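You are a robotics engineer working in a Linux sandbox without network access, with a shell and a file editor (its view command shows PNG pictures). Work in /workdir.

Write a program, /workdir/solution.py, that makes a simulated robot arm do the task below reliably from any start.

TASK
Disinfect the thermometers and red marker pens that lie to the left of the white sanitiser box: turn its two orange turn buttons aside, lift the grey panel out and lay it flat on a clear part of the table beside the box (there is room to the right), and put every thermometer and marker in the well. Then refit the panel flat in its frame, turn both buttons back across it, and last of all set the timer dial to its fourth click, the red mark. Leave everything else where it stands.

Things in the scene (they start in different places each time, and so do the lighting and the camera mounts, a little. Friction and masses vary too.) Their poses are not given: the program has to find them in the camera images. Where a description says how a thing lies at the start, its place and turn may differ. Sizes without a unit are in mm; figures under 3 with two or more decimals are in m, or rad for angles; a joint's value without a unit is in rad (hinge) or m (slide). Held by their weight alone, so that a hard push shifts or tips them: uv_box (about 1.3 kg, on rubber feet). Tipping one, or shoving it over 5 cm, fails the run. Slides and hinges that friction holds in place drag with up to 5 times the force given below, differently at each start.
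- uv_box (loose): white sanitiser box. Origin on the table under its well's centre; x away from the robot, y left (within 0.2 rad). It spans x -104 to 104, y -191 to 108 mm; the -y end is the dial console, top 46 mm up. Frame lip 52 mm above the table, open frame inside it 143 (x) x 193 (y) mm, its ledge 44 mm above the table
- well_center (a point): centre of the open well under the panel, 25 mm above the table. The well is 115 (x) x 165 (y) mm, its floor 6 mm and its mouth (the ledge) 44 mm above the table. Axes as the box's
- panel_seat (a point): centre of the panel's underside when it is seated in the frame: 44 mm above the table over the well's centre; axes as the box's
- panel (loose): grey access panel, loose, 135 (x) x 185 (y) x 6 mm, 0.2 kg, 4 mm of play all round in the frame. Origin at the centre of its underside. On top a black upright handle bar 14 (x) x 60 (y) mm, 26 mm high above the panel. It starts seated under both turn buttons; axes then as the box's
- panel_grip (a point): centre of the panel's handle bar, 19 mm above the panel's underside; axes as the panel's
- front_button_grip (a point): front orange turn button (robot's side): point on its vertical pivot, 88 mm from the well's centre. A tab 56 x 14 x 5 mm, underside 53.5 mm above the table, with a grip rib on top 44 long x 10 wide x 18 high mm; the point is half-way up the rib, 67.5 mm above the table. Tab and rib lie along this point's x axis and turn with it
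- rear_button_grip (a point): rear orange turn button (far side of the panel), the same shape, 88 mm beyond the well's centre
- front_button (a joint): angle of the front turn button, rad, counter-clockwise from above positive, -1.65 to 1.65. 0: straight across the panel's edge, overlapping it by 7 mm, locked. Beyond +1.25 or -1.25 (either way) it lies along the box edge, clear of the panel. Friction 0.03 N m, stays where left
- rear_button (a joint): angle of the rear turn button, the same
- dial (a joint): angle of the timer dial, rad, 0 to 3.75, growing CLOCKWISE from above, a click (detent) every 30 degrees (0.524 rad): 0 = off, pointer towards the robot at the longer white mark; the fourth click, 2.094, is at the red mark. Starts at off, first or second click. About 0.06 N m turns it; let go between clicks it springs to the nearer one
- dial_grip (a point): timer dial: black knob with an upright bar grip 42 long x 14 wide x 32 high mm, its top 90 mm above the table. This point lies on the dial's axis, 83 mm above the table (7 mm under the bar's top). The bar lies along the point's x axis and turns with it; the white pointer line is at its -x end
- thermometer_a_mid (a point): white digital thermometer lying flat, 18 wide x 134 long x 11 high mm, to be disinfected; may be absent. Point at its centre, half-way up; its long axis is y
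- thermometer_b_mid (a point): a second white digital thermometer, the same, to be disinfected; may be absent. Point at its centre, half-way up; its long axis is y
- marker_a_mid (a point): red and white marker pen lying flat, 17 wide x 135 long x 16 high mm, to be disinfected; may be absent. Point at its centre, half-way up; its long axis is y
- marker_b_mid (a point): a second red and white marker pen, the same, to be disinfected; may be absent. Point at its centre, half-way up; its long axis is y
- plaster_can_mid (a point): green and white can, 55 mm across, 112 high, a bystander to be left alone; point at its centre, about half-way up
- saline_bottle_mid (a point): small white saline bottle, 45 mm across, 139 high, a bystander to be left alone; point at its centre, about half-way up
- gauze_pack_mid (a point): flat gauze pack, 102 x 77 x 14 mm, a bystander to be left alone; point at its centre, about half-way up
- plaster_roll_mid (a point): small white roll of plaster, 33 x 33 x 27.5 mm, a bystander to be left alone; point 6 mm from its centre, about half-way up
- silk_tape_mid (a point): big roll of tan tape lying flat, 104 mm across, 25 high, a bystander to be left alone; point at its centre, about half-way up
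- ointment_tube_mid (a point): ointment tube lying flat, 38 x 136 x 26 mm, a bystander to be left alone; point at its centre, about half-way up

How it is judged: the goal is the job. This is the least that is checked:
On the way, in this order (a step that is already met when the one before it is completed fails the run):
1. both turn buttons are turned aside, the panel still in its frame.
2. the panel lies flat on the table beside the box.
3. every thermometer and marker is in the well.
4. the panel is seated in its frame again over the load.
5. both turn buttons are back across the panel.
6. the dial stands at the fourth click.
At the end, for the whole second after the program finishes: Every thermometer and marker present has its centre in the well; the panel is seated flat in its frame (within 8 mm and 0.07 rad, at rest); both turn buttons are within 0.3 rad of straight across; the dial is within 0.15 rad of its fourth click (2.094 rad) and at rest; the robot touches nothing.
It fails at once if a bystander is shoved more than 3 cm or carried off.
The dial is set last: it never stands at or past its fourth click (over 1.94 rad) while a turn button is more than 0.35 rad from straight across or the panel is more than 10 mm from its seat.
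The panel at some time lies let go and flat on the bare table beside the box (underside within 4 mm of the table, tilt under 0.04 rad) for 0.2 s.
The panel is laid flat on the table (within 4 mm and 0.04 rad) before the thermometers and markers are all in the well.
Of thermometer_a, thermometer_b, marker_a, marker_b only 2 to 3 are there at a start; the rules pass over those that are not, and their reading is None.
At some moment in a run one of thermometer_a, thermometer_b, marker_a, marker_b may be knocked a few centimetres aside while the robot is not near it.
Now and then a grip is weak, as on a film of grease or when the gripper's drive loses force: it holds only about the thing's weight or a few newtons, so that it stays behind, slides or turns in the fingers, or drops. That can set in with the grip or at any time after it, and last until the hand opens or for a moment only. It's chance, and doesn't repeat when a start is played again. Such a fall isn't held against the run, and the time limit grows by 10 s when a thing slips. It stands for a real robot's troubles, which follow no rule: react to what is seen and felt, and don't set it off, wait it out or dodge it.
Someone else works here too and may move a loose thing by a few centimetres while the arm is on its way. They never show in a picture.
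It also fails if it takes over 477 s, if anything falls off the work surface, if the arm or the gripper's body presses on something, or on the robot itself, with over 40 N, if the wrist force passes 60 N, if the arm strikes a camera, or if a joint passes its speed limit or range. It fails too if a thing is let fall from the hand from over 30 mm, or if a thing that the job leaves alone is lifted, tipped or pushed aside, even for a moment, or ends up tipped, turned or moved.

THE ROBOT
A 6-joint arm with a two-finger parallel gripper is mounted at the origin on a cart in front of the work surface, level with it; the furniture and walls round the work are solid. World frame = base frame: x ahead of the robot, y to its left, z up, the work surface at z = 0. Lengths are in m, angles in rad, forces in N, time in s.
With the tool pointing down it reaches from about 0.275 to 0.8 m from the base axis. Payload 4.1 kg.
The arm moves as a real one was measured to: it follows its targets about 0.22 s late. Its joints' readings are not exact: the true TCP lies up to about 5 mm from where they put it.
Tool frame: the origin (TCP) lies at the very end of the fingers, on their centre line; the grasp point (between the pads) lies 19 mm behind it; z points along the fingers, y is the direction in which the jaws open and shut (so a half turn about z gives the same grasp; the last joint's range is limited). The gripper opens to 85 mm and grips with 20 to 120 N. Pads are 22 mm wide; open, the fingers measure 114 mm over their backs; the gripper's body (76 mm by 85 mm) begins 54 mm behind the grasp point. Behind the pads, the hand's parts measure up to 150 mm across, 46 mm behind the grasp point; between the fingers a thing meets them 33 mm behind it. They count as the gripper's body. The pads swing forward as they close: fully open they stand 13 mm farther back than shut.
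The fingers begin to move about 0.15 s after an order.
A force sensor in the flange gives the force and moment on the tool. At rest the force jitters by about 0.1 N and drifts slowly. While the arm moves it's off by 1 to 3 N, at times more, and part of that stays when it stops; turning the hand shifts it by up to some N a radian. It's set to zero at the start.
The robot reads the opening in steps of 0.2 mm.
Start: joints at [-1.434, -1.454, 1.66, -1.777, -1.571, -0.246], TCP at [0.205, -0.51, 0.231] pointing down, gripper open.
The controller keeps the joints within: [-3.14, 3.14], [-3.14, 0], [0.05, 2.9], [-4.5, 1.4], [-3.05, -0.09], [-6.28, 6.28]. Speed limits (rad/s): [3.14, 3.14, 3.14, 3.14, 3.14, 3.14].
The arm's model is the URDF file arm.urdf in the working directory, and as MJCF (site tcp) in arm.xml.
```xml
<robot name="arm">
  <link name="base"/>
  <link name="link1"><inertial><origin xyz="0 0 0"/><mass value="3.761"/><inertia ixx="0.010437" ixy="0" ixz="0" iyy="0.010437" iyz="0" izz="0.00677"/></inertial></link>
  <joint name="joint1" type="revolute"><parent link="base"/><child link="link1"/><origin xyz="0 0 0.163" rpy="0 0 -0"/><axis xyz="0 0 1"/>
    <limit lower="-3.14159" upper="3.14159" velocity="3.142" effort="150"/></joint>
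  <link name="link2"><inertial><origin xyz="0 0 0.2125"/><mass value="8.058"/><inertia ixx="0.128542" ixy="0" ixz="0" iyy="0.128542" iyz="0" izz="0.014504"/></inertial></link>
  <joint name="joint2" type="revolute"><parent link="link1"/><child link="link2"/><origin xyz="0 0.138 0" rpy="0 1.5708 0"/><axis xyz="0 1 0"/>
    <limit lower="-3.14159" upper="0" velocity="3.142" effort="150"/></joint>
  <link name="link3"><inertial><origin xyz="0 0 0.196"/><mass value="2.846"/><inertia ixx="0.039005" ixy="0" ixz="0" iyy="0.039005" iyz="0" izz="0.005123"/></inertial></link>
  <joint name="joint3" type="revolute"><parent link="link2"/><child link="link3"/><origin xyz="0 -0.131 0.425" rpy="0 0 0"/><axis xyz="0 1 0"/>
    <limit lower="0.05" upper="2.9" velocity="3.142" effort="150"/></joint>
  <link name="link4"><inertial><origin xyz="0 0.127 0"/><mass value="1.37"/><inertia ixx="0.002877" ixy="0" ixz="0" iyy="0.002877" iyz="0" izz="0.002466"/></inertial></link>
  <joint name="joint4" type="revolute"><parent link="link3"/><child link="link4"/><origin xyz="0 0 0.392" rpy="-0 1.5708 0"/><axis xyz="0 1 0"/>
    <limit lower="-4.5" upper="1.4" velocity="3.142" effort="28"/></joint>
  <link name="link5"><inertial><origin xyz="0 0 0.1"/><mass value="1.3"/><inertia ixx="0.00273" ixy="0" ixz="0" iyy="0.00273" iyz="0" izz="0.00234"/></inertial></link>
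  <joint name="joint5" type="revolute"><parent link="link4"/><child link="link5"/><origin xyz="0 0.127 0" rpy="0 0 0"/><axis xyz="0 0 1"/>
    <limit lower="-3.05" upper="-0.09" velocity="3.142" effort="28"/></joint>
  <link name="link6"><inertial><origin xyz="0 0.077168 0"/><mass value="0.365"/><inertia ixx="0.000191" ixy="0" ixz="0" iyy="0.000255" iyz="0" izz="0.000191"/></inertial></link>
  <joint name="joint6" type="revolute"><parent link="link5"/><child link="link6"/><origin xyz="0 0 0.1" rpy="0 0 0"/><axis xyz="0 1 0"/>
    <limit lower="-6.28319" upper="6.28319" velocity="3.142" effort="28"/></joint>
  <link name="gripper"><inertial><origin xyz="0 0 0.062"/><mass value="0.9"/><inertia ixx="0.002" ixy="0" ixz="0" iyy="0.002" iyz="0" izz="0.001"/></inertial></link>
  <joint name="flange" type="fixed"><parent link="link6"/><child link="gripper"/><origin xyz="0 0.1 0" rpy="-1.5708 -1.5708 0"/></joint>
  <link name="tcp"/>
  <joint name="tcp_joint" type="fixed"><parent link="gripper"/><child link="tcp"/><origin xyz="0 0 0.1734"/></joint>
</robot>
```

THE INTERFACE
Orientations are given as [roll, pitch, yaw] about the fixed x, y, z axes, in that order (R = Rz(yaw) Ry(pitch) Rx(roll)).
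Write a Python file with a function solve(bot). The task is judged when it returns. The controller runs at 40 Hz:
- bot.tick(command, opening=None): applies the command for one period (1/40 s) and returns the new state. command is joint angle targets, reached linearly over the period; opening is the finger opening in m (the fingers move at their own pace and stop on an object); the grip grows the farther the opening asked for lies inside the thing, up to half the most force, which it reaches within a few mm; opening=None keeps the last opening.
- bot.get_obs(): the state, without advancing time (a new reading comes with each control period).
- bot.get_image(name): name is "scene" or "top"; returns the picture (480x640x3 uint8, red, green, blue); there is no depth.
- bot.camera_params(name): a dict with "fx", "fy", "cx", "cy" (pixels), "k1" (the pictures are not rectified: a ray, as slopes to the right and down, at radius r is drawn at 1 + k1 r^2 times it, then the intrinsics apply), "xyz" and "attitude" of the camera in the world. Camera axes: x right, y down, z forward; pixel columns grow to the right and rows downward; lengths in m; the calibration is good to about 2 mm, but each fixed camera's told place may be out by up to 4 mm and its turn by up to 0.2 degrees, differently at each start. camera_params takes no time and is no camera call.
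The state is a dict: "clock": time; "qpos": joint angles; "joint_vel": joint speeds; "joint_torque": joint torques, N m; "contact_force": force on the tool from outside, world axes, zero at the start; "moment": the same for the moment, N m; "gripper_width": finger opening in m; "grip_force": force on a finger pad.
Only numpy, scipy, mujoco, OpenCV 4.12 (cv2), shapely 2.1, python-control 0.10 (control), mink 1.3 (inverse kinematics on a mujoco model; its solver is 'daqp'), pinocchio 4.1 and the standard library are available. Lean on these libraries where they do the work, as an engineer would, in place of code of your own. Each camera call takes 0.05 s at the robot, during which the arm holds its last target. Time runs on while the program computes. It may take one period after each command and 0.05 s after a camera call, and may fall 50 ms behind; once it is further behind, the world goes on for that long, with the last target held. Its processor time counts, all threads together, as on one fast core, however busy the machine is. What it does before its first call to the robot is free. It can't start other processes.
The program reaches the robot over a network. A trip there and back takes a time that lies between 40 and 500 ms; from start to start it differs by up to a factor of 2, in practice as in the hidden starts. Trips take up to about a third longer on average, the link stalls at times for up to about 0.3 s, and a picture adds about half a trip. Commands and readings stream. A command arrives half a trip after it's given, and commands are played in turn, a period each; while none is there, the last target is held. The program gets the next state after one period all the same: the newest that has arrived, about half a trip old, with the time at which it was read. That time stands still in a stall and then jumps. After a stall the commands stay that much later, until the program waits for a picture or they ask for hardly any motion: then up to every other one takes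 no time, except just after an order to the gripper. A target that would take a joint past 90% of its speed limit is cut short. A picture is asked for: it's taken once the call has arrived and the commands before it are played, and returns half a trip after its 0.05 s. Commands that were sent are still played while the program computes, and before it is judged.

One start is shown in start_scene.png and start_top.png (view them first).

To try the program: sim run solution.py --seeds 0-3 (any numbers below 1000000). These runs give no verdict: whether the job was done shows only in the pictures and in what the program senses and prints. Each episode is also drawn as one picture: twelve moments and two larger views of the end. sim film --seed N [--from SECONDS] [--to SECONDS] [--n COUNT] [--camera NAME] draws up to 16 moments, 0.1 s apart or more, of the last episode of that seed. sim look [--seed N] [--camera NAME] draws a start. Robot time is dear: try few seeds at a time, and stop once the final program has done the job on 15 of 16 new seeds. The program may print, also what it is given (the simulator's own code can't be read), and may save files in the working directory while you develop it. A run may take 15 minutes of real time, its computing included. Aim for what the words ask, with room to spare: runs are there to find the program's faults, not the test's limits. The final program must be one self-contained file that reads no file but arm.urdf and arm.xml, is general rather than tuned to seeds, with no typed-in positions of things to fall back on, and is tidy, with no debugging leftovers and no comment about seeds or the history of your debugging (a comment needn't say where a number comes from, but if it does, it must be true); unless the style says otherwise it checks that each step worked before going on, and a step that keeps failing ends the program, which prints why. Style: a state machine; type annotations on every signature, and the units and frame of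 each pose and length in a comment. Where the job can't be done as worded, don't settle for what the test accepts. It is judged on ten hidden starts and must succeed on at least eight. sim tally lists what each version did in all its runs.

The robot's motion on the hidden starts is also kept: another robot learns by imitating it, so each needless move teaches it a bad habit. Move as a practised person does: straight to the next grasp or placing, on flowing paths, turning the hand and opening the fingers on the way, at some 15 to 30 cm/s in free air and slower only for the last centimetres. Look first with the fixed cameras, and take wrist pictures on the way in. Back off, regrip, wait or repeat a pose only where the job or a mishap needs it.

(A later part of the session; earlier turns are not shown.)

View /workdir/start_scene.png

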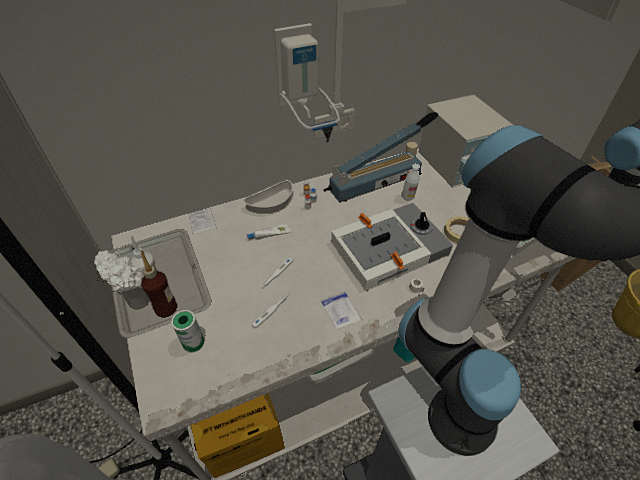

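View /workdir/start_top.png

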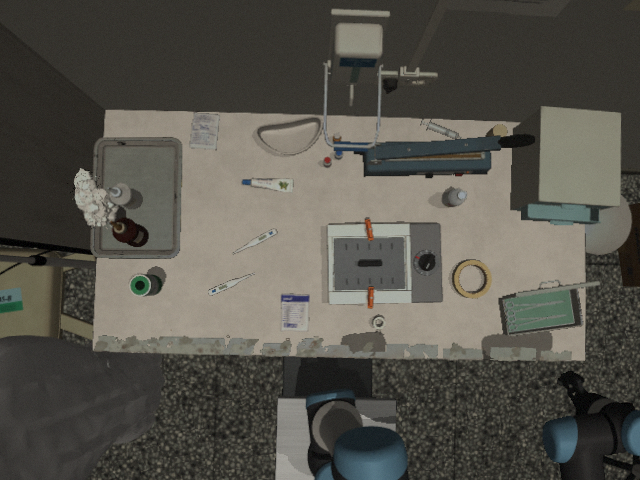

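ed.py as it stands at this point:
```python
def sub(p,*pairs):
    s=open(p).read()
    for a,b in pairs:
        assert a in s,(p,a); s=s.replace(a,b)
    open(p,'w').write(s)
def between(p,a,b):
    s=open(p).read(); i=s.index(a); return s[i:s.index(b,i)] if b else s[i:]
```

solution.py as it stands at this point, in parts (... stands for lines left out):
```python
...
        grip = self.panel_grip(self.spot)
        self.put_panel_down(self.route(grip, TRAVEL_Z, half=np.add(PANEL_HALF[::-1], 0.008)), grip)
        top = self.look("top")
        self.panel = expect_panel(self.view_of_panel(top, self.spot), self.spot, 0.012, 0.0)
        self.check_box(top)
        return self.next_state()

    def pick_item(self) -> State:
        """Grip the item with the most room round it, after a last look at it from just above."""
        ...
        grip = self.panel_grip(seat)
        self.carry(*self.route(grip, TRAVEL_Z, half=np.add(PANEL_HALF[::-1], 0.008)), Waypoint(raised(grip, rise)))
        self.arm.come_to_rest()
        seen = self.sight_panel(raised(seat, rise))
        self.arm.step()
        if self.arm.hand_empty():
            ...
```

```bash
cd /workdir; python3 - <<'E'
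from ed import *
p='src/5_job.py'
sub(p,('''0.012, 0.0)
        self.check_box(top)
''','''0.012, 0.0)
        self.check_box(top)
        self.follow_items(top)
'''),('seen = self.sight_panel(raised(seat, rise))','seen = None if self.arm.hand_empty() else self.sight_panel(raised(seat, rise))'))
E
cat src/[1-5]*.py > solution.py; awk 'length>120{print FILENAME": "FNR}' src/[1-5]*.py; wc solution.py; python3 -m pyflakes solution.py; python3 - <<'E'
import ast,re
s=open('solution.py').read();t=ast.parse(s)
for n in ast.walk(t):
    if isinstance(n,ast.FunctionDef):
        if n.returns is None or any(a.annotation is None and a.arg!='self' for a in n.args.args): print('ann',n.name)
        if len(re.findall(r'\b'+n.name+r'\b',s,re.I))<2: print('unused',n.name)
for c in set(re.findall(r'\b[A-Z][A-Z_]{2,}\b',s)):
    if len(re.findall(r'\b'+c+r'\b',s))<2: print('unused',c)
E
cat src/5_job.py
```

```bash
cd /workdir; cat src/3_items.py; sed -n '/def feel_towards/,$p' src/4_arm.py
```

```text
src/3_items.py: 54
src/5_job.py: 263
 1527  9233 77751 solution.py
unused MORPH_OPEN
unused BORDER_REPLICATE
unused MORPH_GRADIENT
# ----------------------------------------------------------------------------- state machine

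# TCP heights, m, world.
BUTTON_GRIP_Z, DIAL_GRIP_Z = 0.0645, 0.070
HOP_Z = 0.115  # between places on the box
TRAVEL_Z = 0.135  # clears the box and the can
HIGH_Z = 0.205  # clears everything on the table
PANEL_GRIP_Z = 0.017  # TCP height, m, panel frame
# Ordered openings, m.
FIRM_GRIP = 0.008
SLIDING_GRIP = HANDLE_WIDTH - 0.0006  # the handle slides in the pads before the panel presses hard
ITEM_RELEASE = 0.025
# Button angles, rad.
ASIDE, ASIDE_ENOUGH, ACROSS_ENOUGH = 1.54, 1.36, 0.18
SETTLE = 0.175  # s for the lagging arm to come to rest before the fingers act
LANE_X = 0.024  # m, box frame: as far off centre as the fingers can lay an item in the well
MAX_SETBACKS = 5  # for each state


class State(Enum):
    """The steps of the job; each is done by the method of the same name."""

    SURVEY = auto()
    UNLOCK = auto()
    GRIP_PANEL = auto()
    LAY_PANEL = auto()
    PICK_ITEM = auto()
    STOW_ITEM = auto()
    SEAT_PANEL = auto()
    LOCK = auto()
    SET_DIAL = auto()
    INSPECT = auto()
    RECOVER = auto()
    DONE = auto()


class Job:
    """What is known about the scene, and the steps that change it."""

    box: Box
    panel: Array  # world pose
    spot: Array  # world pose where the panel is to lie
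    cans: list[Array]  # solids, m, world
    marked: Array  # REACH_MAP cells with bystanders, furniture or shadows
    things: Array  # REACH_MAP cells with bystanders or furniture
    tall: Array  # REACH_MAP cells with things that may stand high
    held: Item
    held_at: float  # where the held item is gripped, m, along the hand's x from the item's centre

    def __init__(self, bot: Any) -> None:
        model = mujoco.MjModel.from_xml_path("arm.xml")
        self.bot = bot
        self.arm = Arm(bot, model)
        self.cameras = {name: Camera(bot.camera_params(name)) for name in ("top", "scene")}
        self.waiting: list[Item] = []  # items not yet in the well
        self.load: list[Item] = []  # items in the well
        self.load_seen: list[Item] = []  # those of them that the latest picture showed
        self.total = 0  # items to be disinfected
        self.aligned = False  # the arm's level error has been seen
        self.table_felt = False  # the arm's height error has been felt
        self.previous = State.SURVEY

    def run(self) -> None:
        """Step through the states until the job is done or one of them keeps failing."""
        state, setbacks = State.SURVEY, Counter()
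        while state is not State.DONE:
            try:
                following = getattr(self, state.name.lower())()
            except Setback as setback:
                setbacks[state] += 1
                if setbacks[state] >= MAX_SETBACKS:
                    print(f"Giving up, {state.name} keeps failing: {setback}.")
                    return
                print(f"{state.name}: {setback}; looking again.")
                if isinstance(setback, LeftBehind):
                    following = self.next_state()
                else:
                    following = State.SURVEY if state is State.SURVEY else State.RECOVER
            self.previous, state = state, following
        print(f"Done: {len(self.load)} items in the well, panel locked, dial at {self.box.dial:.2f} rad.")

    def next_state(self) -> State:
        """The first step of the job that is still to do."""
        seated = self.box.holds(self.panel)
        if self.waiting or not seated:
            if np.abs(self.box.buttons).min() < ASIDE_ENOUGH and (seated or self.panel_laid()):
                return State.UNLOCK
            return State.PICK_ITEM if self.waiting and self.panel_laid() else State.GRIP_PANEL
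        if np.abs(self.box.buttons).max() > ACROSS_ENOUGH:
            return State.LOCK
        return State.SET_DIAL if abs(self.box.dial - DIAL_GOAL) > 0.11 else State.DONE

    def panel_laid(self) -> bool:
        """Whether the panel lies flat on bare table."""
        under = REACH_MAP.mask(to_parent(self.panel, slab(np.subtract(PANEL_HALF, 0.005), [0.0])))
        return on_table(self.panel) and not (self.things | REACH_MAP.mask(self.box.footprint(0.006)))[under].any()

    # Looking.

    def look(self, name: str) -> View:
        """Take a picture with one of the cameras."""
        return View(self.cameras[name], self.bot.get_image(name), self.arm.outline())

    def check_box(self, top: View) -> None:
        """Make sure that the box has stayed put, and measure again as much of it as is in view."""
        box, in_view = self.box, 0
        for index in (0, 1):
            if top.visible(to_parent(box.button_pose(index, box.buttons[index]), BUTTON_PARTS[0][0])).all():
                in_view += 1
                angle = read_button(top, box, index)
                rib = block((-0.016, -0.008, 0.008, 0.016), (-0.003, 0.003), RIB_Z[1:]).reshape(4, 2, 3)
                if orangeness(top.sample(to_parent(box.button_pose(index, angle), rib))).max(1).min() < 0.08:
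                    raise Setback("the box has moved")
                if abs(wrap(angle - box.buttons[index], np.pi)) > 0.25:
                    box.buttons[index] = angle
        if top.visible(to_parent(box.dial_pose(0.0), cylinder(0.022, DIAL_BAR_Z))).all():
            in_view += 1
        if in_view == 3:
            self.box, _ = fit_box(top, Box(box.pose, box.buttons, read_dial(top, box)))

    def look_in_well(self, top: View) -> list[Item]:
        """Update the load from a picture from above, and return the other items in it."""
        items = find_items(top)
        inside = [item for item in items if item.in_well(self.box)]
        pairs = pair_items(self.load, inside, 1.0)
        for item, seen in pairs.items():
            item.pose = seen.pose
        self.load_seen = list(pairs)
        return [item for item in items if item not in pairs.values()]

    def view_of_panel(self, top: View, panel: Array) -> View:
        """The picture from above, or a slanting one if the wrist hides a panel at this world pose."""
        return top if top.visible(to_parent(panel, SLOTS)).sum() >= 3 else self.look("scene")

    def sight_panel(self, expected: Array) -> Array | None:
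        """World pose of the panel under the hand over the box, if it is near an expected world pose.

        The slanting camera sees most of it. If it looks off, the top camera tells whether it is
        really to one side or only at another height.
        """
        scene = self.look("scene")
        seen = track_panel(scene, expected, 0.014, 0.0)
        if seen is not None and np.linalg.norm(seen[:2] - expected[:2]) < 0.003:
            return seen
        top = self.look("top")
        if seen is None:
            return track_panel(top, expected, 0.008, 0.0)
        trials = [scan_panel(top, scene.camera.slide(seen, expected[2] + rise), 0.0, 0.0)
                  for rise in np.arange(-0.014, 0.009, 0.001)]
        pose, slots = max(trials, key=lambda trial: trial[1])
        return fit_panel(top, pose, [0, 1]) if slots > 0.4 else None

    def confirm_seated(self) -> None:
        """Make sure that the panel lies in its frame."""
        seen = self.sight_panel(self.box.seat())
        if seen is None or not self.box.holds(seen):
            raise Setback("the panel is not seen in its frame")
        self.panel = at_height(seen, LEDGE_Z)

    def relief(self) -> Relief:
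        """Heights of the box, the panel and the can."""
        relief = Relief(self.box)
        panel = [slab(PANEL_HALF, [PANEL_TOP]), PANEL_PARTS[-1][0]]
        relief.add(*self.cans, *[to_parent(self.panel, part) for part in panel])
        return relief

    # Moving.

    def route(self, goal: Array, z: float, opening: float | None = None,
              half: Sequence[float] = (0.035, 0.055)) -> list[Waypoint]:
        """Up and across to above a world pose at height z (m), ordering an opening (m) on the way.

        It goes higher if the load (half sizes, m, hand frame) would pass over a thing on the side
        of the table with the bottle.
        """
        here, outline = self.arm.pose, slab(half, [0.0])
        swept = REACH_MAP.mask(np.vstack([to_parent(pose, outline) for pose in np.linspace(here, goal, 8)]))
        passed = REACH_MAP.points(0.0)[swept & self.tall]
        if np.any(to_local(self.box.pose, passed)[:, 1] < BOX_Y[0]):
            z = HIGH_Z
        blend = 0.025 if z <= HOP_Z else 0.035
        across = Waypoint(at_height(goal, z), blend=blend, opening=opening)
        return [Waypoint(at_height(here, z), blend=blend), across] if here[2] < z - 0.01 else [across]

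    def reach_down(self, route: list[Waypoint], goal: Array, opening: float | None = None,
                   unsure: bool = False) -> None:
        """Follow a route and go down to a world pose; by feel if its height is unsure."""
        self.arm.move(*route, Waypoint(raised(goal, 0.028), blend=0.01, opening=opening),
                      Waypoint(raised(goal, 0.016 if unsure else 0.0), NEAR))
        if unsure and self.arm.feel_towards(goal):
            self.arm.move(Waypoint(raised(self.arm.pose, 0.004), NEAR))

    def carry(self, *waypoints: Waypoint) -> None:
        """Follow a path with something in the hand."""
        start = self.arm.pose.copy()
        if not self.arm.move(*waypoints, until=self.arm.hand_empty):
            lifting = waypoints[0].pose[2] > start[2]
            if lifting and np.linalg.norm(self.arm.position() - start[:3]) < 0.07:
                raise LeftBehind("it stayed behind")
            raise Setback("it slipped from the fingers")

    def confirm_grip(self, widths: tuple[float, float]) -> None:
        """Close firmly and make sure of a thing within these widths (m); a weak grip is taken again."""
        arm = self.arm
        for _ in range(3):
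            arm.hold(1.5, FIRM_GRIP, until=lambda: arm.grip_force > 25 or arm.hand_empty())
            if not widths[0] < arm.width < widths[1]:
                raise Setback(f"the jaws closed to {arm.width * 1000:.0f} mm")
            if arm.grip_force > 25:
                return
            arm.hold(1.5, ITEM_RELEASE, until=lambda: arm.width > ITEM_RELEASE - 0.002)
        raise Setback("the grip stays weak")

    def panel_grip(self, panel: Array) -> Array:
        """The hand's world pose on the handle of a panel at this world pose."""
        return self.arm.nearest(raised(panel, PANEL_GRIP_Z) + make_pose([0, 0, 0], np.pi / 2))

    def put_panel_down(self, route: list[Waypoint], grip: Array) -> None:
        """Carry the panel until the hand is at this world pose, easing the grip to land, and let go."""
        landing = [Waypoint(raised(grip, 0.026), blend=0.005), Waypoint(raised(grip, 0.010), NEAR, 0.002, SLIDING_GRIP)]
        landing = [waypoint for waypoint in landing if route or waypoint.pose[2] < self.arm.pose[2]]
        self.carry(*route, *landing, Waypoint(grip, 0.03, opening=SLIDING_GRIP))
        self.arm.hold(SETTLE)
        self.arm.hold(0.1, BAR_OPENING)

    def turn_button(self, index: int, angle: float) -> None:
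        """Turn the front (0) or rear (1) button to an angle (rad)."""
        turn = angle - self.box.buttons[index]
        grip = self.arm.nearest(self.box.button_pose(index, self.box.buttons[index], BUTTON_GRIP_Z), turn)
        if not self.aligned:
            self.arm.move(Waypoint(at_height(grip, HOP_Z), opening=BAR_OPENING))
            self.arm.come_to_rest()
            top = self.look("top")
            offset = cap_offset(top, self.arm.link_points("link5", WRIST_CAP))
            self.arm.correct(offset + TIPS_BEYOND_CAP * heading(np.arctan2(grip[1], grip[0])))
            self.aligned = True
            self.check_box(top)
        self.reach_down(self.route(grip, HOP_Z, BAR_OPENING), grip)
        self.arm.twist(turn, RIB_WIDTH)
        self.box.buttons[index] = angle

    # States.

    def survey(self) -> State:
        """Find the box, the items and a place for the panel; the top camera defines the world frame."""
        top, scene = self.look("top"), self.look("scene")
        self.box = find_box(top)
        self.panel = expect_panel(top, self.box.seat(), 0.006, 0.03)
        scene.camera.xyz += self.panel[:3] - expect_panel(scene, self.panel, 0.014, 0.0)[:3]
        self.waiting = [item for item in find_items(top) if to_local(self.box.pose, item.pose[:3])[1] > 0]
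        self.total = len(self.waiting)
        if not 2 <= self.total <= 3:
            raise Setback(f"{self.total} thermometers and markers are in view")
        self.cans = [cylinder(CAN_RADIUS, (-CAN_HEIGHT, 0.0)) + lid for lid in find_cans(top)]

        items = np.any([REACH_MAP.mask(item.solid(0.012)) for item in self.waiting], axis=0)
        marked, things = clutter_maps(top, self.box)
        self.marked, self.things = marked & ~items, things & ~items
        self.tall = self.things & ~tape_map(top)
        fingers = slab((0.025, 0.036), [0.0])
        finger_room = np.any([REACH_MAP.mask(np.vstack([item.solid(0.003), to_parent(item.pose, fingers)]))
                              for item in self.waiting], axis=0)
        for clutter, side, wanted in ((marked, -1, 0.012), (things, -1, 0.006), (marked, 1, 0.002), (things, -1, 0.002)):
            self.spot, room = choose_panel_spot(clutter | finger_room, self.box, side)
            if room >= wanted:
                return self.next_state()
        raise Setback("there is no clear place for the panel")

    def unlock(self) -> State:
        """Turn the next button aside."""
        index = int(abs(self.box.buttons[0]) >= ASIDE_ENOUGH)
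        self.turn_button(index, np.copysign(ASIDE, self.box.buttons[index]))
        if index == 1:
            self.check_box(self.look("top"))
        return self.next_state()

    def grip_panel(self) -> State:
        """Take the panel by its handle; on the table, look at it and at the load from just above."""
        seated, laid = self.box.holds(self.panel), self.panel_laid()
        route = self.route(raised(self.panel_grip(self.panel), 0.04), HOP_Z if seated else TRAVEL_Z, BAR_OPENING)
        if laid and self.previous is not State.RECOVER:
            self.arm.move(*route, Waypoint(at_height(route[-1].pose, TRAVEL_Z)))
            self.arm.hold(0.1)
            top, route = self.look("top"), []
            self.check_box(top)
            if self.look_in_well(top) and len(self.load_seen) < self.total:
                raise Setback("an item is outside the well")
            view = self.view_of_panel(top, self.panel)
            unmoved = track_panel(view, self.panel, 0.004, 0.03)
            self.panel = expect_panel(view, self.panel, 0.06, 0.5) if unmoved is None else unmoved
        elif seated and self.previous is State.LAY_PANEL:
            self.confirm_seated()
        self.reach_down(route, self.panel_grip(self.panel), unsure=not (seated or self.panel_laid()))
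        self.arm.hold(SETTLE)
        self.confirm_grip((0.0105, 0.016))
        return State.LAY_PANEL if self.waiting else State.SEAT_PANEL

    def lay_panel(self) -> State:
        """Lay the panel on its clear spot."""
        grip = self.panel_grip(self.spot)
        self.put_panel_down(self.route(grip, TRAVEL_Z, half=np.add(PANEL_HALF[::-1], 0.008)), grip)
        top = self.look("top")
        self.panel = expect_panel(self.view_of_panel(top, self.spot), self.spot, 0.012, 0.0)
        self.check_box(top)
        self.follow_items(top)
        return self.next_state()

    def pick_item(self) -> State:
        """Grip the item with the most room round it, after a last look at it from just above."""
        def plan(item: Item) -> tuple[Array, float, float]:
            relief = copy(fixed)
            relief.add(*[other.solid() for other in self.waiting if other is not item])
            along, opening, room = plan_grasp(item, relief, np.maximum(self.things, 0.5 * self.marked))
            grip = np.array([*to_parent(item.pose, [along, 0, TIP_GAP]), *item.pose[3:]])
            return self.arm.nearest(grip), opening, room

        arm, fixed = self.arm, self.relief()
        plans = {item: plan(item) for item in self.waiting}
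        item = max(plans, key=lambda item: (plans[item][2], plans[item][1], -item.pose[1]))
        grip, opening, room = plans[item]
        if on_table(item.pose):
            sight_line = grip[:2] - self.cameras["scene"].xyz[:2]
            pause = at_height(grip, 0.088)  # a little behind the item, so as not to hide it
            pause[:2] += 0.022 * sight_line / np.linalg.norm(sight_line)
            arm.move(*self.route(pause, TRAVEL_Z, opening), Waypoint(pause))
            arm.hold(0.1)
            if item not in self.follow_items(self.look("scene")) and self.previous is not State.RECOVER:
                raise Setback(f"the {item.kind} is not where it was")
            grip, opening, room = plan(item)
            route = [Waypoint(at_height(grip, 0.078), blend=0.015, opening=opening)]
        else:
            route = self.route(raised(grip, 0.04), TRAVEL_Z, opening)
        if on_table(item.pose) and room > 0 and not self.table_felt:
            self.reach_down(route, at_height(grip, 0.0))
            self.feel_table()
            arm.move(Waypoint(grip, NEAR))
        else:
            self.reach_down(route, grip, unsure=room <= 0 or not on_table(item.pose))
        arm.hold(SETTLE)
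        arm.step(opening=FIRM_GRIP)
        top = self.look("top")
        self.check_box(top)
        self.look_in_well(top)
        self.confirm_grip((0.010, 0.022))
        self.held, self.held_at = item, -to_local(arm.pose, item.pose[:3])[0]
        return State.STOW_ITEM

    def follow_items(self, view: View) -> list[Item]:
        """Update the waiting items on the table that are seen near their last place; return them."""
        pairs = pair_items([item for item in self.waiting if on_table(item.pose)], find_items(view), 0.09)
        for item, seen in pairs.items():
            if item.distance(seen) > 0.007:
                item.pose = seen.pose
        return list(pairs)

    def feel_table(self) -> None:
        """Touch the table with the open fingertips to learn the arm's height error."""
        if not self.arm.feel_towards(at_height(self.arm.pose, -0.009)):
            raise Setback("the table was not felt")
        tip_setback = 0.013 * (self.arm.opening / 0.085) ** 3  # m that open pads stand behind the TCP
        self.arm.correct(np.array([0.0, 0.0, -tip_setback - self.arm.position()[2]]))
        self.table_felt = True

    def stow_item(self) -> State:
        """Lay the held item lengthwise in the well, beside those that are there."""
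        neighbours = [to_local(self.box.pose, item.pose[:3])[0] for item in self.load]
        lanes = np.linspace(-LANE_X, LANE_X, 25)
        gaps = np.abs(lanes[:, None] - np.array([*neighbours, 1.0])).min(1)
        z = FLOOR_Z + TIP_GAP + 0.004
        if gaps.max() < 0.040 or len(self.load_seen) < len(self.load):  # the fingers stay above the load
            z = FLOOR_Z + max(ITEM_HEIGHT[item.kind] for item in self.load) + 0.003
        centre = to_parent(self.box.pose, [lanes[gaps.argmax()], 0, z])
        goal = self.arm.nearest(make_pose(centre, self.box.pose[3] + np.pi / 2))
        goal[:3] += self.held_at * heading(goal[3])
        self.carry(*self.route(goal, TRAVEL_Z), Waypoint(at_height(goal, LIP_Z), blend=0.01), Waypoint(goal, NEAR))
        self.arm.hold(SETTLE)
        self.arm.hold(0.1, ITEM_RELEASE)
        self.waiting.remove(self.held)
        self.load.append(Item(self.held.kind, make_pose(centre, goal[3])))
        return self.next_state()

    def seat_panel(self) -> State:
        """Bring the panel over its frame, centre it by eye and lower it in."""
        seat, rise = self.box.seat(), 0.038
        grip = self.panel_grip(seat)
        self.carry(*self.route(grip, TRAVEL_Z, half=np.add(PANEL_HALF[::-1], 0.008)), Waypoint(raised(grip, rise)))
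        self.arm.come_to_rest()
        seen = None if self.arm.hand_empty() else self.sight_panel(raised(seat, rise))
        self.arm.step()
        if self.arm.hand_empty():
            raise Setback("it slipped from the fingers")
        if seen is not None:
            grip[:2] += seat[:2] - seen[:2]
        caught = False
        if seen is None or np.linalg.norm(seen[:3] - raised(seat, rise)[:3]) > 0.005:  # pass the lip by feel
            self.carry(Waypoint(raised(grip, 0.022), NEAR))
            caught = self.arm.feel_towards(raised(grip, 0.004))
        self.put_panel_down([], self.arm.pose if caught else grip)
        if caught:
            raise Setback("the panel caught on the frame")
        self.confirm_seated()
        return self.next_state()

    def lock(self) -> State:
        """Turn the next button back across the panel."""
        index = int(abs(self.box.buttons[1]) > ACROSS_ENOUGH)
        self.turn_button(index, 0.0)
        if index == 0:
            top = self.look("top")
            self.check_box(top)
            self.panel = expect_panel(top, self.box.seat(), 0.012, 0.05)
        return self.next_state()

    def set_dial(self) -> State:
        """Turn the dial to the red mark."""
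        turn = self.box.dial - DIAL_GOAL
        grip = self.arm.nearest(self.box.dial_pose(self.box.dial, DIAL_GRIP_Z), turn)
        self.reach_down(self.route(grip, TRAVEL_Z, BAR_OPENING), grip)
        self.arm.twist(turn, DIAL_WIDTH)
        return State.INSPECT

    def inspect(self) -> State:
        """Draw the hand back and look at the finished box."""
        clear = make_pose(self.arm.pose[:3] - [0.15, 0.03, 0.0], self.arm.pose[3])
        self.arm.move(*self.route(clear, TRAVEL_Z))
        self.arm.hold(0.1)
        top = self.look("top")
        self.box = find_box(top)
        self.panel = expect_panel(top, self.box.seat(), 0.012, 0.05)
        return self.next_state()

    def recover(self) -> State:
        """Let go, draw back out of the top camera's way and find everything again."""
        arm = self.arm
        mishap = arm.position()  # m, world
        if arm.grip_force > 0.3:
            arm.hold(0.3, arm.width + 0.010)
        bearing = np.arctan2(arm.pose[1], arm.pose[0])
        arm.move(*self.route(make_pose(0.31 * heading(bearing), arm.pose[3]), max(arm.pose[2], TRAVEL_Z)))
        arm.hold(0.1)
        top = self.look("top")
        self.refind_box_and_panel(top)
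        self.refind_items(top, mishap)
        return self.next_state()

    def refind_box_and_panel(self, top: View) -> None:
        """Find both afresh; a box that the fallen panel partly covers is taken to be where it was."""
        try:
            box = find_box(top)
        except Setback:
            box = self.box
        self.panel = find_panel(top, box, self.panel[:3])
        if box.holds(self.panel) or on_table(self.panel):
            same_side = self.box.buttons + wrap(box.buttons - self.box.buttons, np.pi)  # a rib's ends look alike
            self.box = Box(box.pose, np.where(np.abs(box.buttons) > 1.4, same_side, box.buttons), box.dial)
        elif box is not self.box:
            self.panel = find_panel(top, self.box, self.panel[:3])

    def refind_items(self, top: View, mishap: Array) -> None:
        """Account for every item after a mishap with the hand at this world point (m)."""
        relief, others = self.relief(), self.look_in_well(top)
        self.waiting = [item for item in others if not item.in_well(self.box)][:self.total - len(self.load_seen)]
        for item in self.waiting:
            seen = item.pose
            for _ in range(2):
                item.pose = relief.rest_pose(top.camera.slide(seen, item.pose[2]), (ITEM_HALF_LENGTH - 0.003, 0.0))
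        unseen = [item for item in self.load if item not in self.load_seen]
        self.load_seen += [item for item in others if item not in self.waiting]
        self.load = (self.load_seen + unseen)[:max(self.total - len(self.waiting), 0)]
        if len(self.load) + len(self.waiting) < self.total:
            stray = find_stray(top, self.box, self.marked)
            if stray is not None:
                self.waiting.append(stray)
            elif np.all(np.abs(to_local(self.box.pose, mishap)[:2]) < WELL_HALF):
                self.load.append(Item("thermometer", make_pose(mishap, self.box.pose[3] + np.pi / 2), face_up=False))
            else:
                raise Setback("an item cannot be found")


def solve(bot: Any) -> None:
    """Disinfect the thermometers and markers."""
    cv2.setNumThreads(1)
    Job(bot).run()
```

```text
# ------------------------------------------------------------ finding the items and clear table

CAP_X, KEY_X, DISPLAY_X = 0.0445, 0.0515, 0.026  # marker's cap, thermometer's key and display; m, item frame
TIP_GAP = 0.002  # m between the fingertips and what an item lies on
CAN_RADIUS, CAN_HEIGHT = 0.0275, 0.112  # m


@dataclass(eq=False)
class Item:
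    """A thermometer or a marker."""

    kind: str
    pose: Array  # world, m and rad
    face_up: bool = True

    def solid(self, margin: float = 0.0) -> Array:
        """Corners (m, world) of the block round it, grown sideways by margin (m)."""
        half = (ITEM_HALF_LENGTH + margin, ITEM_WIDTH / 2 + margin)
        return to_parent(self.pose, slab(half, (0.0, ITEM_HEIGHT[self.kind])))

    def distance(self, other: Item) -> float:
        """How far (m) its place is from another's, counting a turn as well."""
        return float(np.linalg.norm(self.pose[:2] - other.pose[:2]) + 0.03 * abs(wrap(self.pose[3] - other.pose[3])))

    def in_well(self, box: Box) -> bool:
        """Whether it lies in the well from end to end."""
        ends = to_parent(self.pose, block((-ITEM_HALF_LENGTH, ITEM_HALF_LENGTH), [0.0], [0.0]))
        return bool(np.all(np.abs(to_local(box.pose, ends)[:, :2]) < np.add(WELL_HALF, (0.004, 0.002))))


def colour_peaks(view: View, layer: Array, z: float, blur: float, level: float) -> Array:
    """World points (m) at height z (m) where the layer, smoothed over blur (m), peaks above a level."""
    points = REACH_MAP.points(z)
    smooth = cv2.GaussianBlur(view.sample(points, layer * view.seen), (0, 0), blur / REACH_MAP.cell)
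    return points[(smooth == cv2.dilate(smooth, np.ones((13, 13), np.uint8))) & (smooth > level)]


def patch(x: float, y: float, length: float, width: float) -> Array:
    """Nine sample points (m) spread over a level rectangle centred on x, y (m)."""
    spread = np.array([-0.5, 0.0, 0.5])
    return block(x + length * spread, y + width * spread, [0.0])


def find_markers(view: View, z: float) -> list[Item]:
    """Markers with their axis at height z (m), by their red caps."""
    red, green, blue = np.moveaxis(view.image, -1, 0)
    redness = np.clip((red - green - 2 * np.maximum(green - blue, 0)) / (red + 0.08), 0, 0.6)
    pattern = np.array([patch(x, 0, 0.012, 0.008) for x in (-0.015, 0.0, 0.015)]
                       + [patch(x, y, 0.014, 0.003) for x in (-0.014, 0.014) for y in (-0.0105, 0.0105)]
                       + [patch(x, 0, 0.002, 0.008) for x in (-0.0265, 0.0265)])

    def cap_score(values: Array) -> Array:
        means = values.mean(2)
        return (means[:, :3].min(1) + means[:, :3].mean(1)) / 2 - 0.5 * means[:, 3:7].mean(1) - 0.7 * means[:, 7:].max(1)

    def barrel_score(cap: Array) -> float:
        """How well a barrel, light or with its red label up, continues from the cap's wider end."""
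        across = np.linspace(-0.014, 0.014, 15)
        strip = block(np.linspace(-0.105, -0.03, 16), across, [0.0]).reshape(16, -1, 3)
        light = np.log(view.sample(to_parent(cap, strip)).mean(-1) + 0.05)
        profile = np.median(light - light[:, 5:10].mean(1, keepdims=True), axis=0)
        edges = np.clip([-profile[:6].min(), -profile[9:].min()], 0, 0.15)
        width = view.sample(to_parent(cap, block(np.linspace(-0.018, -0.008, 5), across, [0.0])), redness)
        return edges.min() + edges.mean() + 3 * width.mean() + 3 * view.sample(to_parent(cap, strip), redness).mean()

    markers: list[Item] = []
    for peak in colour_peaks(view, redness, z, 0.009, 0.17):
        cap, _ = view.scan(redness, pattern, make_pose(peak, 0.0), 0.012, 0.003, np.arange(0, np.pi, 0.13), cap_score)
        cap, score = view.scan(redness, pattern, cap, 0.003, 0.00075, np.arange(-0.12, 0.13, 0.02), cap_score)
        if score > 0.33:
            cap = max(cap, cap + make_pose([0, 0, 0], np.pi), key=barrel_score)
            centre = to_parent(cap, [-CAP_X, 0, 0])
            if all(np.linalg.norm(centre - other.pose[:3]) > 0.012 for other in markers):
                markers.append(Item("marker", make_pose(centre, cap[3])))
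    return markers


def find_thermometers(view: View, z: float) -> list[Item]:
    """Thermometers with their face at height z (m), by their blue key and greenish display."""
    red, green, blue = np.moveaxis(np.log(view.image + 0.05), -1, 0)
    layers = np.dstack([blue - red, green - blue, blue])
    display = DISPLAY_X - KEY_X
    pattern = np.array([patch(0, 0, 0.005, 0.003),  # the key, then three patches around it
                        patch(0, 0.010, 0.008, 0), patch(0, -0.010, 0.008, 0), patch(0.011, 0, 0.002, 0.004),
                        patch(display, 0, 0.018, 0.005),  # the display, then three patches around it
                        patch(display - 0.023, 0, 0.012, 0.004),
                        patch(display, 0.0068, 0.02, 0), patch(display, -0.0068, 0.02, 0)])

    def score(values: Array) -> Array:
        blueness, tint, light = values.mean(2).T
        return blueness[0] + 2 * (tint[4] - tint[5:].mean(0)) + np.minimum(light[5] - light[4], 0.25)

    azure = np.minimum(blue - green, green - red) * (view.image[..., 2] > 0.15)
    thermometers = []
    for peak in colour_peaks(view, azure, z, 0.002, 0.11):
        around = view.sample(peak + Grid((-0.02, 0.02), (-0.02, 0.02), 0.001).points(0.0), azure)
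        if np.count_nonzero(around > around[20, 20] / 2) > 170:  # mm^2: too large for a key
            continue
        key, _ = view.scan(layers, pattern, make_pose(peak, 0.0), 0.001, 0.001, np.arange(0, 2 * np.pi, 0.03), score)
        blueness, tint, light = view.sample(to_parent(key, pattern), layers).mean(1).T
        small_key = blueness[0] - blueness[1:5].max() > 0.22 and blueness[1:5].max() < 0.35
        if small_key and tint[4] - tint[5:].mean() > 0.05 and light[5] - light[4] > 0.08:
            thermometers.append(Item("thermometer", make_pose(to_parent(key, [-KEY_X, 0, 0]), key[3])))
    return thermometers


def find_items(view: View) -> list[Item]:
    """The items in view, taken to lie at table height."""
    items = find_markers(view, 0.009) + find_thermometers(view, 0.010)
    return [Item(item.kind, at_height(item.pose, 0.0)) for item in items if np.hypot(*item.pose[:2]) < MAX_REACH]


def pair_items(known: Sequence[Item], seen: Sequence[Item], within: float) -> dict[Item, Item]:
    """Match known items to sightings of their kind within a distance (m), the closest first."""
    pairs: dict[Item, Item] = {}
    for item, sighting in sorted(product(known, seen), key=lambda pair: pair[0].distance(pair[1])):
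        free = item not in pairs and sighting not in pairs.values()
        if free and item.kind == sighting.kind and item.distance(sighting) < within:
            pairs[item] = sighting
    return pairs


def find_cans(view: View) -> Array:
    """Centres (m, world) of the bright green can lids in a picture from above."""
    red, green, blue = np.moveaxis(view.image, -1, 0)
    lid = ((green > 1.6 * red) & (green > 1.2 * blue) & (green > 0.3)) * green
    return colour_peaks(view, lid, CAN_HEIGHT, 0.02, 0.1)


def tape_map(view: View) -> Array:
    """The cells of REACH_MAP on and around the flat roll of tan tape."""
    red, green, blue = np.moveaxis(view.sample(REACH_MAP.points(0.0)), -1, 0)
    return distance_map(without_specks((green > 1.25 * blue) & (np.abs(red - green) < 0.2 * green), 200)) < 0.027


def distance_map(cells: Array) -> Array:
    """Distance (m) from each cell of REACH_MAP to the nearest marked one."""
    return cv2.distanceTransform(np.uint8(~cells), cv2.DIST_L2, 5) * REACH_MAP.cell


def without_specks(cells: Array, area: int) -> Array:
    """The marked cells less any connected group of up to this many."""
    labels, _ = ndimage.label(cells, np.ones((3, 3)))
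    return cells & (np.bincount(labels.ravel()) > area)[labels]


def clutter_maps(view: View, box: Box) -> tuple[Array, Array]:
    """The cells of REACH_MAP that are not plain table from above: with shadows, and without.

    The second map leaves out the box as well.
    """
    points = REACH_MAP.points(0.0)
    colours = cv2.GaussianBlur(view.sample(points), (0, 0), 0.7)
    grey = colours.mean(-1)
    rough = cv2.morphologyEx(grey, cv2.MORPH_GRADIENT, np.ones((3, 3), np.uint8)) > 0.06
    x, y = points[..., 0], points[..., 1]
    basis = np.dstack([np.ones_like(x), x, y, x * x, x * y, y * y, y * y * y]).astype(np.float32)
    table = np.ones_like(colours)
    for tolerance in (0.2, 0.1, 0.06):
        plain = (~rough & (np.abs(colours - table).max(-1) < tolerance))[::4, ::4]
        table = basis @ np.linalg.lstsq(basis[::4, ::4][plain], colours[::4, ::4][plain], rcond=None)[0]
    colours /= table
    marked = without_specks(rough | (np.abs(colours - 1).max(-1) > 0.1), 20)

    # A shadow is an even grey with a sharp edge; things show colour, thin lines or shading.
    kernel = np.ones((5, 5), np.uint8)
    lines = cv2.morphologyEx(grey, cv2.MORPH_CLOSE, kernel) - cv2.morphologyEx(grey, cv2.MORPH_OPEN, kernel) > 0.09
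    shaded = distance_map(without_specks(~rough, 80)) > 0.009
    telling = (np.ptp(colours, axis=-1) > 0.13) | (grey < 0.25) | lines | shaded
    own = view.sample(points, np.uint8(view.mask(*[part for part, _ in box.parts()]))) > 0
    own = distance_map(own | REACH_MAP.mask(box.footprint())) < 0.007
    telling = without_specks(telling & ~own, 10)
    nadir = view.camera.xyz * [1, 1, 0]  # the foot of a tall thing lies towards this from its top
    feet = REACH_MAP.lookup(telling, nadir + 1.07 * (points.reshape(-1, 3) - nadir)).reshape(telling.shape)
    things = marked & ~own & (distance_map(telling | feet) < 0.025)

    # The front edge of the table is worn but flat; the dark rows before it are floor.
    first_table = np.argmax(np.median(grey, axis=1) > 0.55) + 3
    first_plain = first_table + np.argmax(marked[first_table:].mean(1) < 0.3)
    things[:first_table], things[first_table:min(first_plain, first_table + 20)] = True, False

    # The blue-green drawer juts out above the table, so it is nearer than its image on the table.
    red, green, blue = np.moveaxis(view.image, -1, 0)
    teal = np.float32((green > 1.15 * red + 0.02) & (blue > 1.22 * red + 0.02))
    unsafe = ~ndimage.binary_erosion(view.visible(points))
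    for z in (0.05, 0.10):
        unsafe |= without_specks(view.sample(REACH_MAP.points(z), teal * view.seen) > 0.5, 200) & ~own
    return marked | unsafe, things | unsafe


def choose_panel_spot(clutter: Array, box: Box, side: float) -> tuple[Array, float]:
    """World pose for the panel on clear table and its clearance (m); side is -1 for right, 1 for left."""
    clearance = distance_map(clutter | REACH_MAP.mask(box.footprint(0.005)))[::2, ::2]
    centres = REACH_MAP.points(0.0)[::2, ::2]
    radius = np.linalg.norm(centres, axis=-1)
    allowed = (side * to_local(box.pose, centres)[..., 1] > 0) & (radius > 0.35) & (radius < 0.75)
    cells = np.argwhere(allowed & (clearance > PANEL_HALF[0]))
    if not len(cells):
        return box.pose, 0.0
    distance = np.linalg.norm(centres[tuple(cells.T)] - box.pose[:3], axis=1)
    outline = shapely.box(-PANEL_HALF[0], -PANEL_HALF[1], *PANEL_HALF).segmentize(0.008)
    rim = np.pad(shapely.get_coordinates(outline), ((0, 0), (0, 1)))
    face = np.vstack([rim, 0.85 * rim[::2], 0.7 * rim[::2]])
    options = []
    for turn in np.linspace(-np.pi / 2, np.pi / 2, 31):
        offsets = to_parent(make_pose([0, 0, 0], box.pose[3] + turn), face)[:, :2] / (2 * REACH_MAP.cell)
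        under = cells[:, None] + np.round(offsets).astype(int)
        room = clearance.take(np.ravel_multi_index(under.T, clearance.shape, mode="clip")).min(0)
        merit = np.minimum(room, 0.03) + 6 * np.minimum(room, 0.012) - 0.08 * distance - 0.008 * abs(turn)
        i = merit.argmax()
        options.append((merit[i], make_pose(centres[tuple(cells[i])], box.pose[3] + turn), float(room[i])))
    return max(options, key=lambda option: option[0])[1:]


def find_stray(view: View, box: Box, before: Array) -> Item | None:
    """A thermometer lying face down: a slim shape on table that the earlier clutter map shows bare."""
    shapes = cv2.morphologyEx(np.uint8(clutter_maps(view, box)[0]), cv2.MORPH_CLOSE, np.ones((7, 7), np.uint8))
    labels, count = ndimage.label((shapes > 0) & (distance_map(before) > 0.003))
    points = REACH_MAP.points(0.005)
    for label in range(1, count + 1):
        cells = points[labels == label]
        width, length = sorted(cv2.minAreaRect(np.float32(cells[:, :2]))[1])
        if 0.10 < length < 0.155 and 0.012 < width < 0.036:
            axis = np.linalg.eigh(np.cov(cells[:, :2].T))[1][:, 1]
            return Item("thermometer", make_pose(cells.mean(0), np.arctan2(axis[1], axis[0])), face_up=False)
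    return None


# --------------------------------------------------------------------- heights and clearances

class Relief:
    """Height (m) of the known things over each cell of REACH_MAP."""

    def __init__(self, box: Box) -> None:
        self.heights = np.zeros(REACH_MAP.points(0.0).shape[:2])
        for face in (block(BOX_X, BOX_Y, [CONSOLE_Z]), block(BOX_X, (CONSOLE_EDGE_Y, BOX_Y[1]), [LIP_Z]),
                     slab(FRAME_HALF, [LEDGE_Z]), slab(WELL_HALF, [FLOOR_Z])):
            self.heights[REACH_MAP.mask(to_parent(box.pose, face))] = face[0, 2]
        self.add(*[points for points, colour in box.parts() if colour in ("knob", "orange")])

    def add(self, *solids: Array) -> None:
        """Add convex solids (m, world)."""
        for solid in solids:
            self.heights = np.maximum(self.heights, REACH_MAP.mask(solid) * solid[:, 2].max())

    def rest_pose(self, pose: Array, half: Sequence[float]) -> Array:
        """World pose in which the underside of a plate (half sizes, m) comes to rest at this place."""
        level = make_pose([*pose[:2], 0.0], pose[3])
        points = to_parent(level, block(*[np.linspace(-h, h, 1 + int(h / 0.002)) for h in half], [0.0]))
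        plane = np.column_stack([np.ones(len(points)), to_local(level, points)[:, :2]])
        bounds = [(0, None), *[(-1, 1) if h else (0, 0) for h in half]]
        z, *slope = linprog([1, 0, 0], -plane, -REACH_MAP.lookup(self.heights, points), bounds=bounds).x
        lean = rotation(level) @ [np.arctan(slope[1]), -np.arctan(slope[0]), 0.0]
        return make_pose([*pose[:2], z], pose[3], lean[:2])


def hand_underside(opening: float, margin: float) -> Array:
    """Points (m, hand pose's frame) under the hand at an opening (m), grown sideways by margin (m)."""
    half, points = opening / 2, []
    for x, inner, outer, z in ((0.011, half, half + 0.0145, 0.0), (0.019, half, half + 0.032, 0.043),
                               (0.019, 0.0, 0.070, 0.075), (0.038, 0.0, 0.043, 0.073)):
        ys = np.linspace(inner, outer + margin, 8)
        points.append(block(np.linspace(-x - margin, x + margin, 6), [*ys, *-ys], [z]))
    return np.vstack(points)


def plan_grasp(item: Item, relief: Relief, clutter: Array) -> tuple[float, float, float]:
    """Where along the item (m, item x) to grip, with what opening (m), and the room left (m).

    The room is negative if the hand might touch something. clutter gives, for each cell of
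    REACH_MAP, how likely it is (0 to 1) that a thing stands there that is not in the relief.
    """
    balance = 0.008 if item.kind == "thermometer" and item.face_up else 0.002
    margins = (0.0, 0.003, 0.006, 0.010)
    options = []
    for opening in (0.040, 0.034, 0.028):
        hands = [hand_underside(opening, margin) for margin in margins]
        for shift in np.arange(-0.015, 0.036, 0.005):
            grown = [to_parent(item.pose, hand + [balance + shift, 0, TIP_GAP]) for hand in hands]
            clear = [np.all(points[:, 2] > REACH_MAP.lookup(relief.heights, points)) for points in grown]
            room = (-0.01, *margins)[int(np.cumprod(clear).sum())]
            under_tips = REACH_MAP.lookup(clutter, grown[1][hands[1][:, 2] == 0])
            if np.mean(under_tips == 1) > 0.1:
                room = -0.01
            merit = room + 0.3 * opening - 0.12 * abs(shift) - 0.02 * under_tips.mean()
            options.append((merit, balance + shift, opening, room))
    return max(options)[1:]


def find_panel(top: View, box: Box, near: Array) -> Array:
    """World pose of the panel wherever it has come to rest, searching outwards from a world point (m)."""
    relief, best, best_slots = Relief(box), None, 3.5
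    handles = colour_peaks(top, np.clip(0.7 - dark_marks(top, 15), 0, 1), LEDGE_Z, 0.012, 0.09)
    for peak in sorted(handles, key=lambda point: np.linalg.norm(point - near)):
        if np.hypot(*peak[:2]) > MAX_REACH or best_slots > 8:
            continue
        guess, slots = scan_panel(top, make_pose(peak, box.pose[3]), 0.014, np.pi / 2)
        if slots > best_slots:
            best, best_slots = guess, slots
    if best is None:
        raise Setback("the panel cannot be found")
    panel = fit_panel(top, best, FLAT)
    if not box.holds(panel):
        for _ in range(4):
            resting = relief.rest_pose(panel, PANEL_HALF)
            resting[:2] = top.camera.slide(panel, resting[2])[:2]
            panel = fit_panel(top, scan_panel(top, resting, 0.006, 0.05)[0], FLAT)
    return panel


    def feel_towards(self, goal: Array) -> bool:
        """Creep to a world pose; True if the fingers or their load touch something first.

        The orders lead the readings by so little that the force stays low on any link delay.
        """
        lead = 0.0013  # m
        direction = (goal[:3] - self.pose[:3]) / np.linalg.norm(goal[:3] - self.pose[:3])
        push, empty = self.readings[-1]["contact_force"][2], self.grip_force < 0.3
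        for _ in range(int(20.0 / PERIOD)):
            if (empty and self.grip_force > 0.3) or self.readings[-1]["contact_force"][2] - push > 7.0:
                return True
            left = (goal[:3] - self.position()) @ direction
            if left < 0.0003:
                break
            ordered_left = np.clip(left - lead, 0.0, max((goal[:3] - self.pose[:3]) @ direction, 0.0))
            self.step(goal - make_pose(direction * ordered_left, 0.0))
        return False

    def twist(self, angle: float, bar: float) -> None:
        """Turn the pivoted bar (width, m) between the jaws by an angle (rad, counter-clockwise).

        The jaws close round the bar without clamping it and the hand yields sideways, so that it
        centres itself on the pivot and does not drag the box along.
        """
        wide, snug, backlash = bar + 0.004, bar + 0.0015, 0.06  # m, m, rad
        start, first, bias = self.pose.copy(), len(self.readings), self.side_force()
        drift = np.zeros(3)  # m, world
        path = plan_path(start, [Waypoint(start + make_pose([0, 0, 0], angle + np.sign(angle) * backlash), 0.13)])
        self.hold(0.2, wide)
        for tick in range(len(path) + int(1.5 / PERIOD)):
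            push = self.side_force() - bias
            if (self.pose[:3] - self.position()) @ push < 0.0007 * np.linalg.norm(push):  # never far ahead
                drift += np.clip(0.0004 * push, -0.004, 0.004) * PERIOD
            narrowing = (wide - snug) / len(path) if np.linalg.norm(push) < 15 else 0.0
            pose, _ = path[min(tick, len(path) - 1)]
            self.step(pose + make_pose(drift, 0.0), max(self.opening - narrowing, snug))
            if tick >= len(path) and self.arrived():
                break
        touched = max(reading["grip_force"] for reading in self.readings[first:]) > 0.2
        followed = self.width < self.opening + 0.0012
        self.hold(0.15, BAR_OPENING)
        if not (touched and followed):
            raise Setback("it turned in the fingers" if touched else "the fingers felt nothing to turn")
        self.correct(-0.6 * drift)  # the rest is taken for play in the jaws
```

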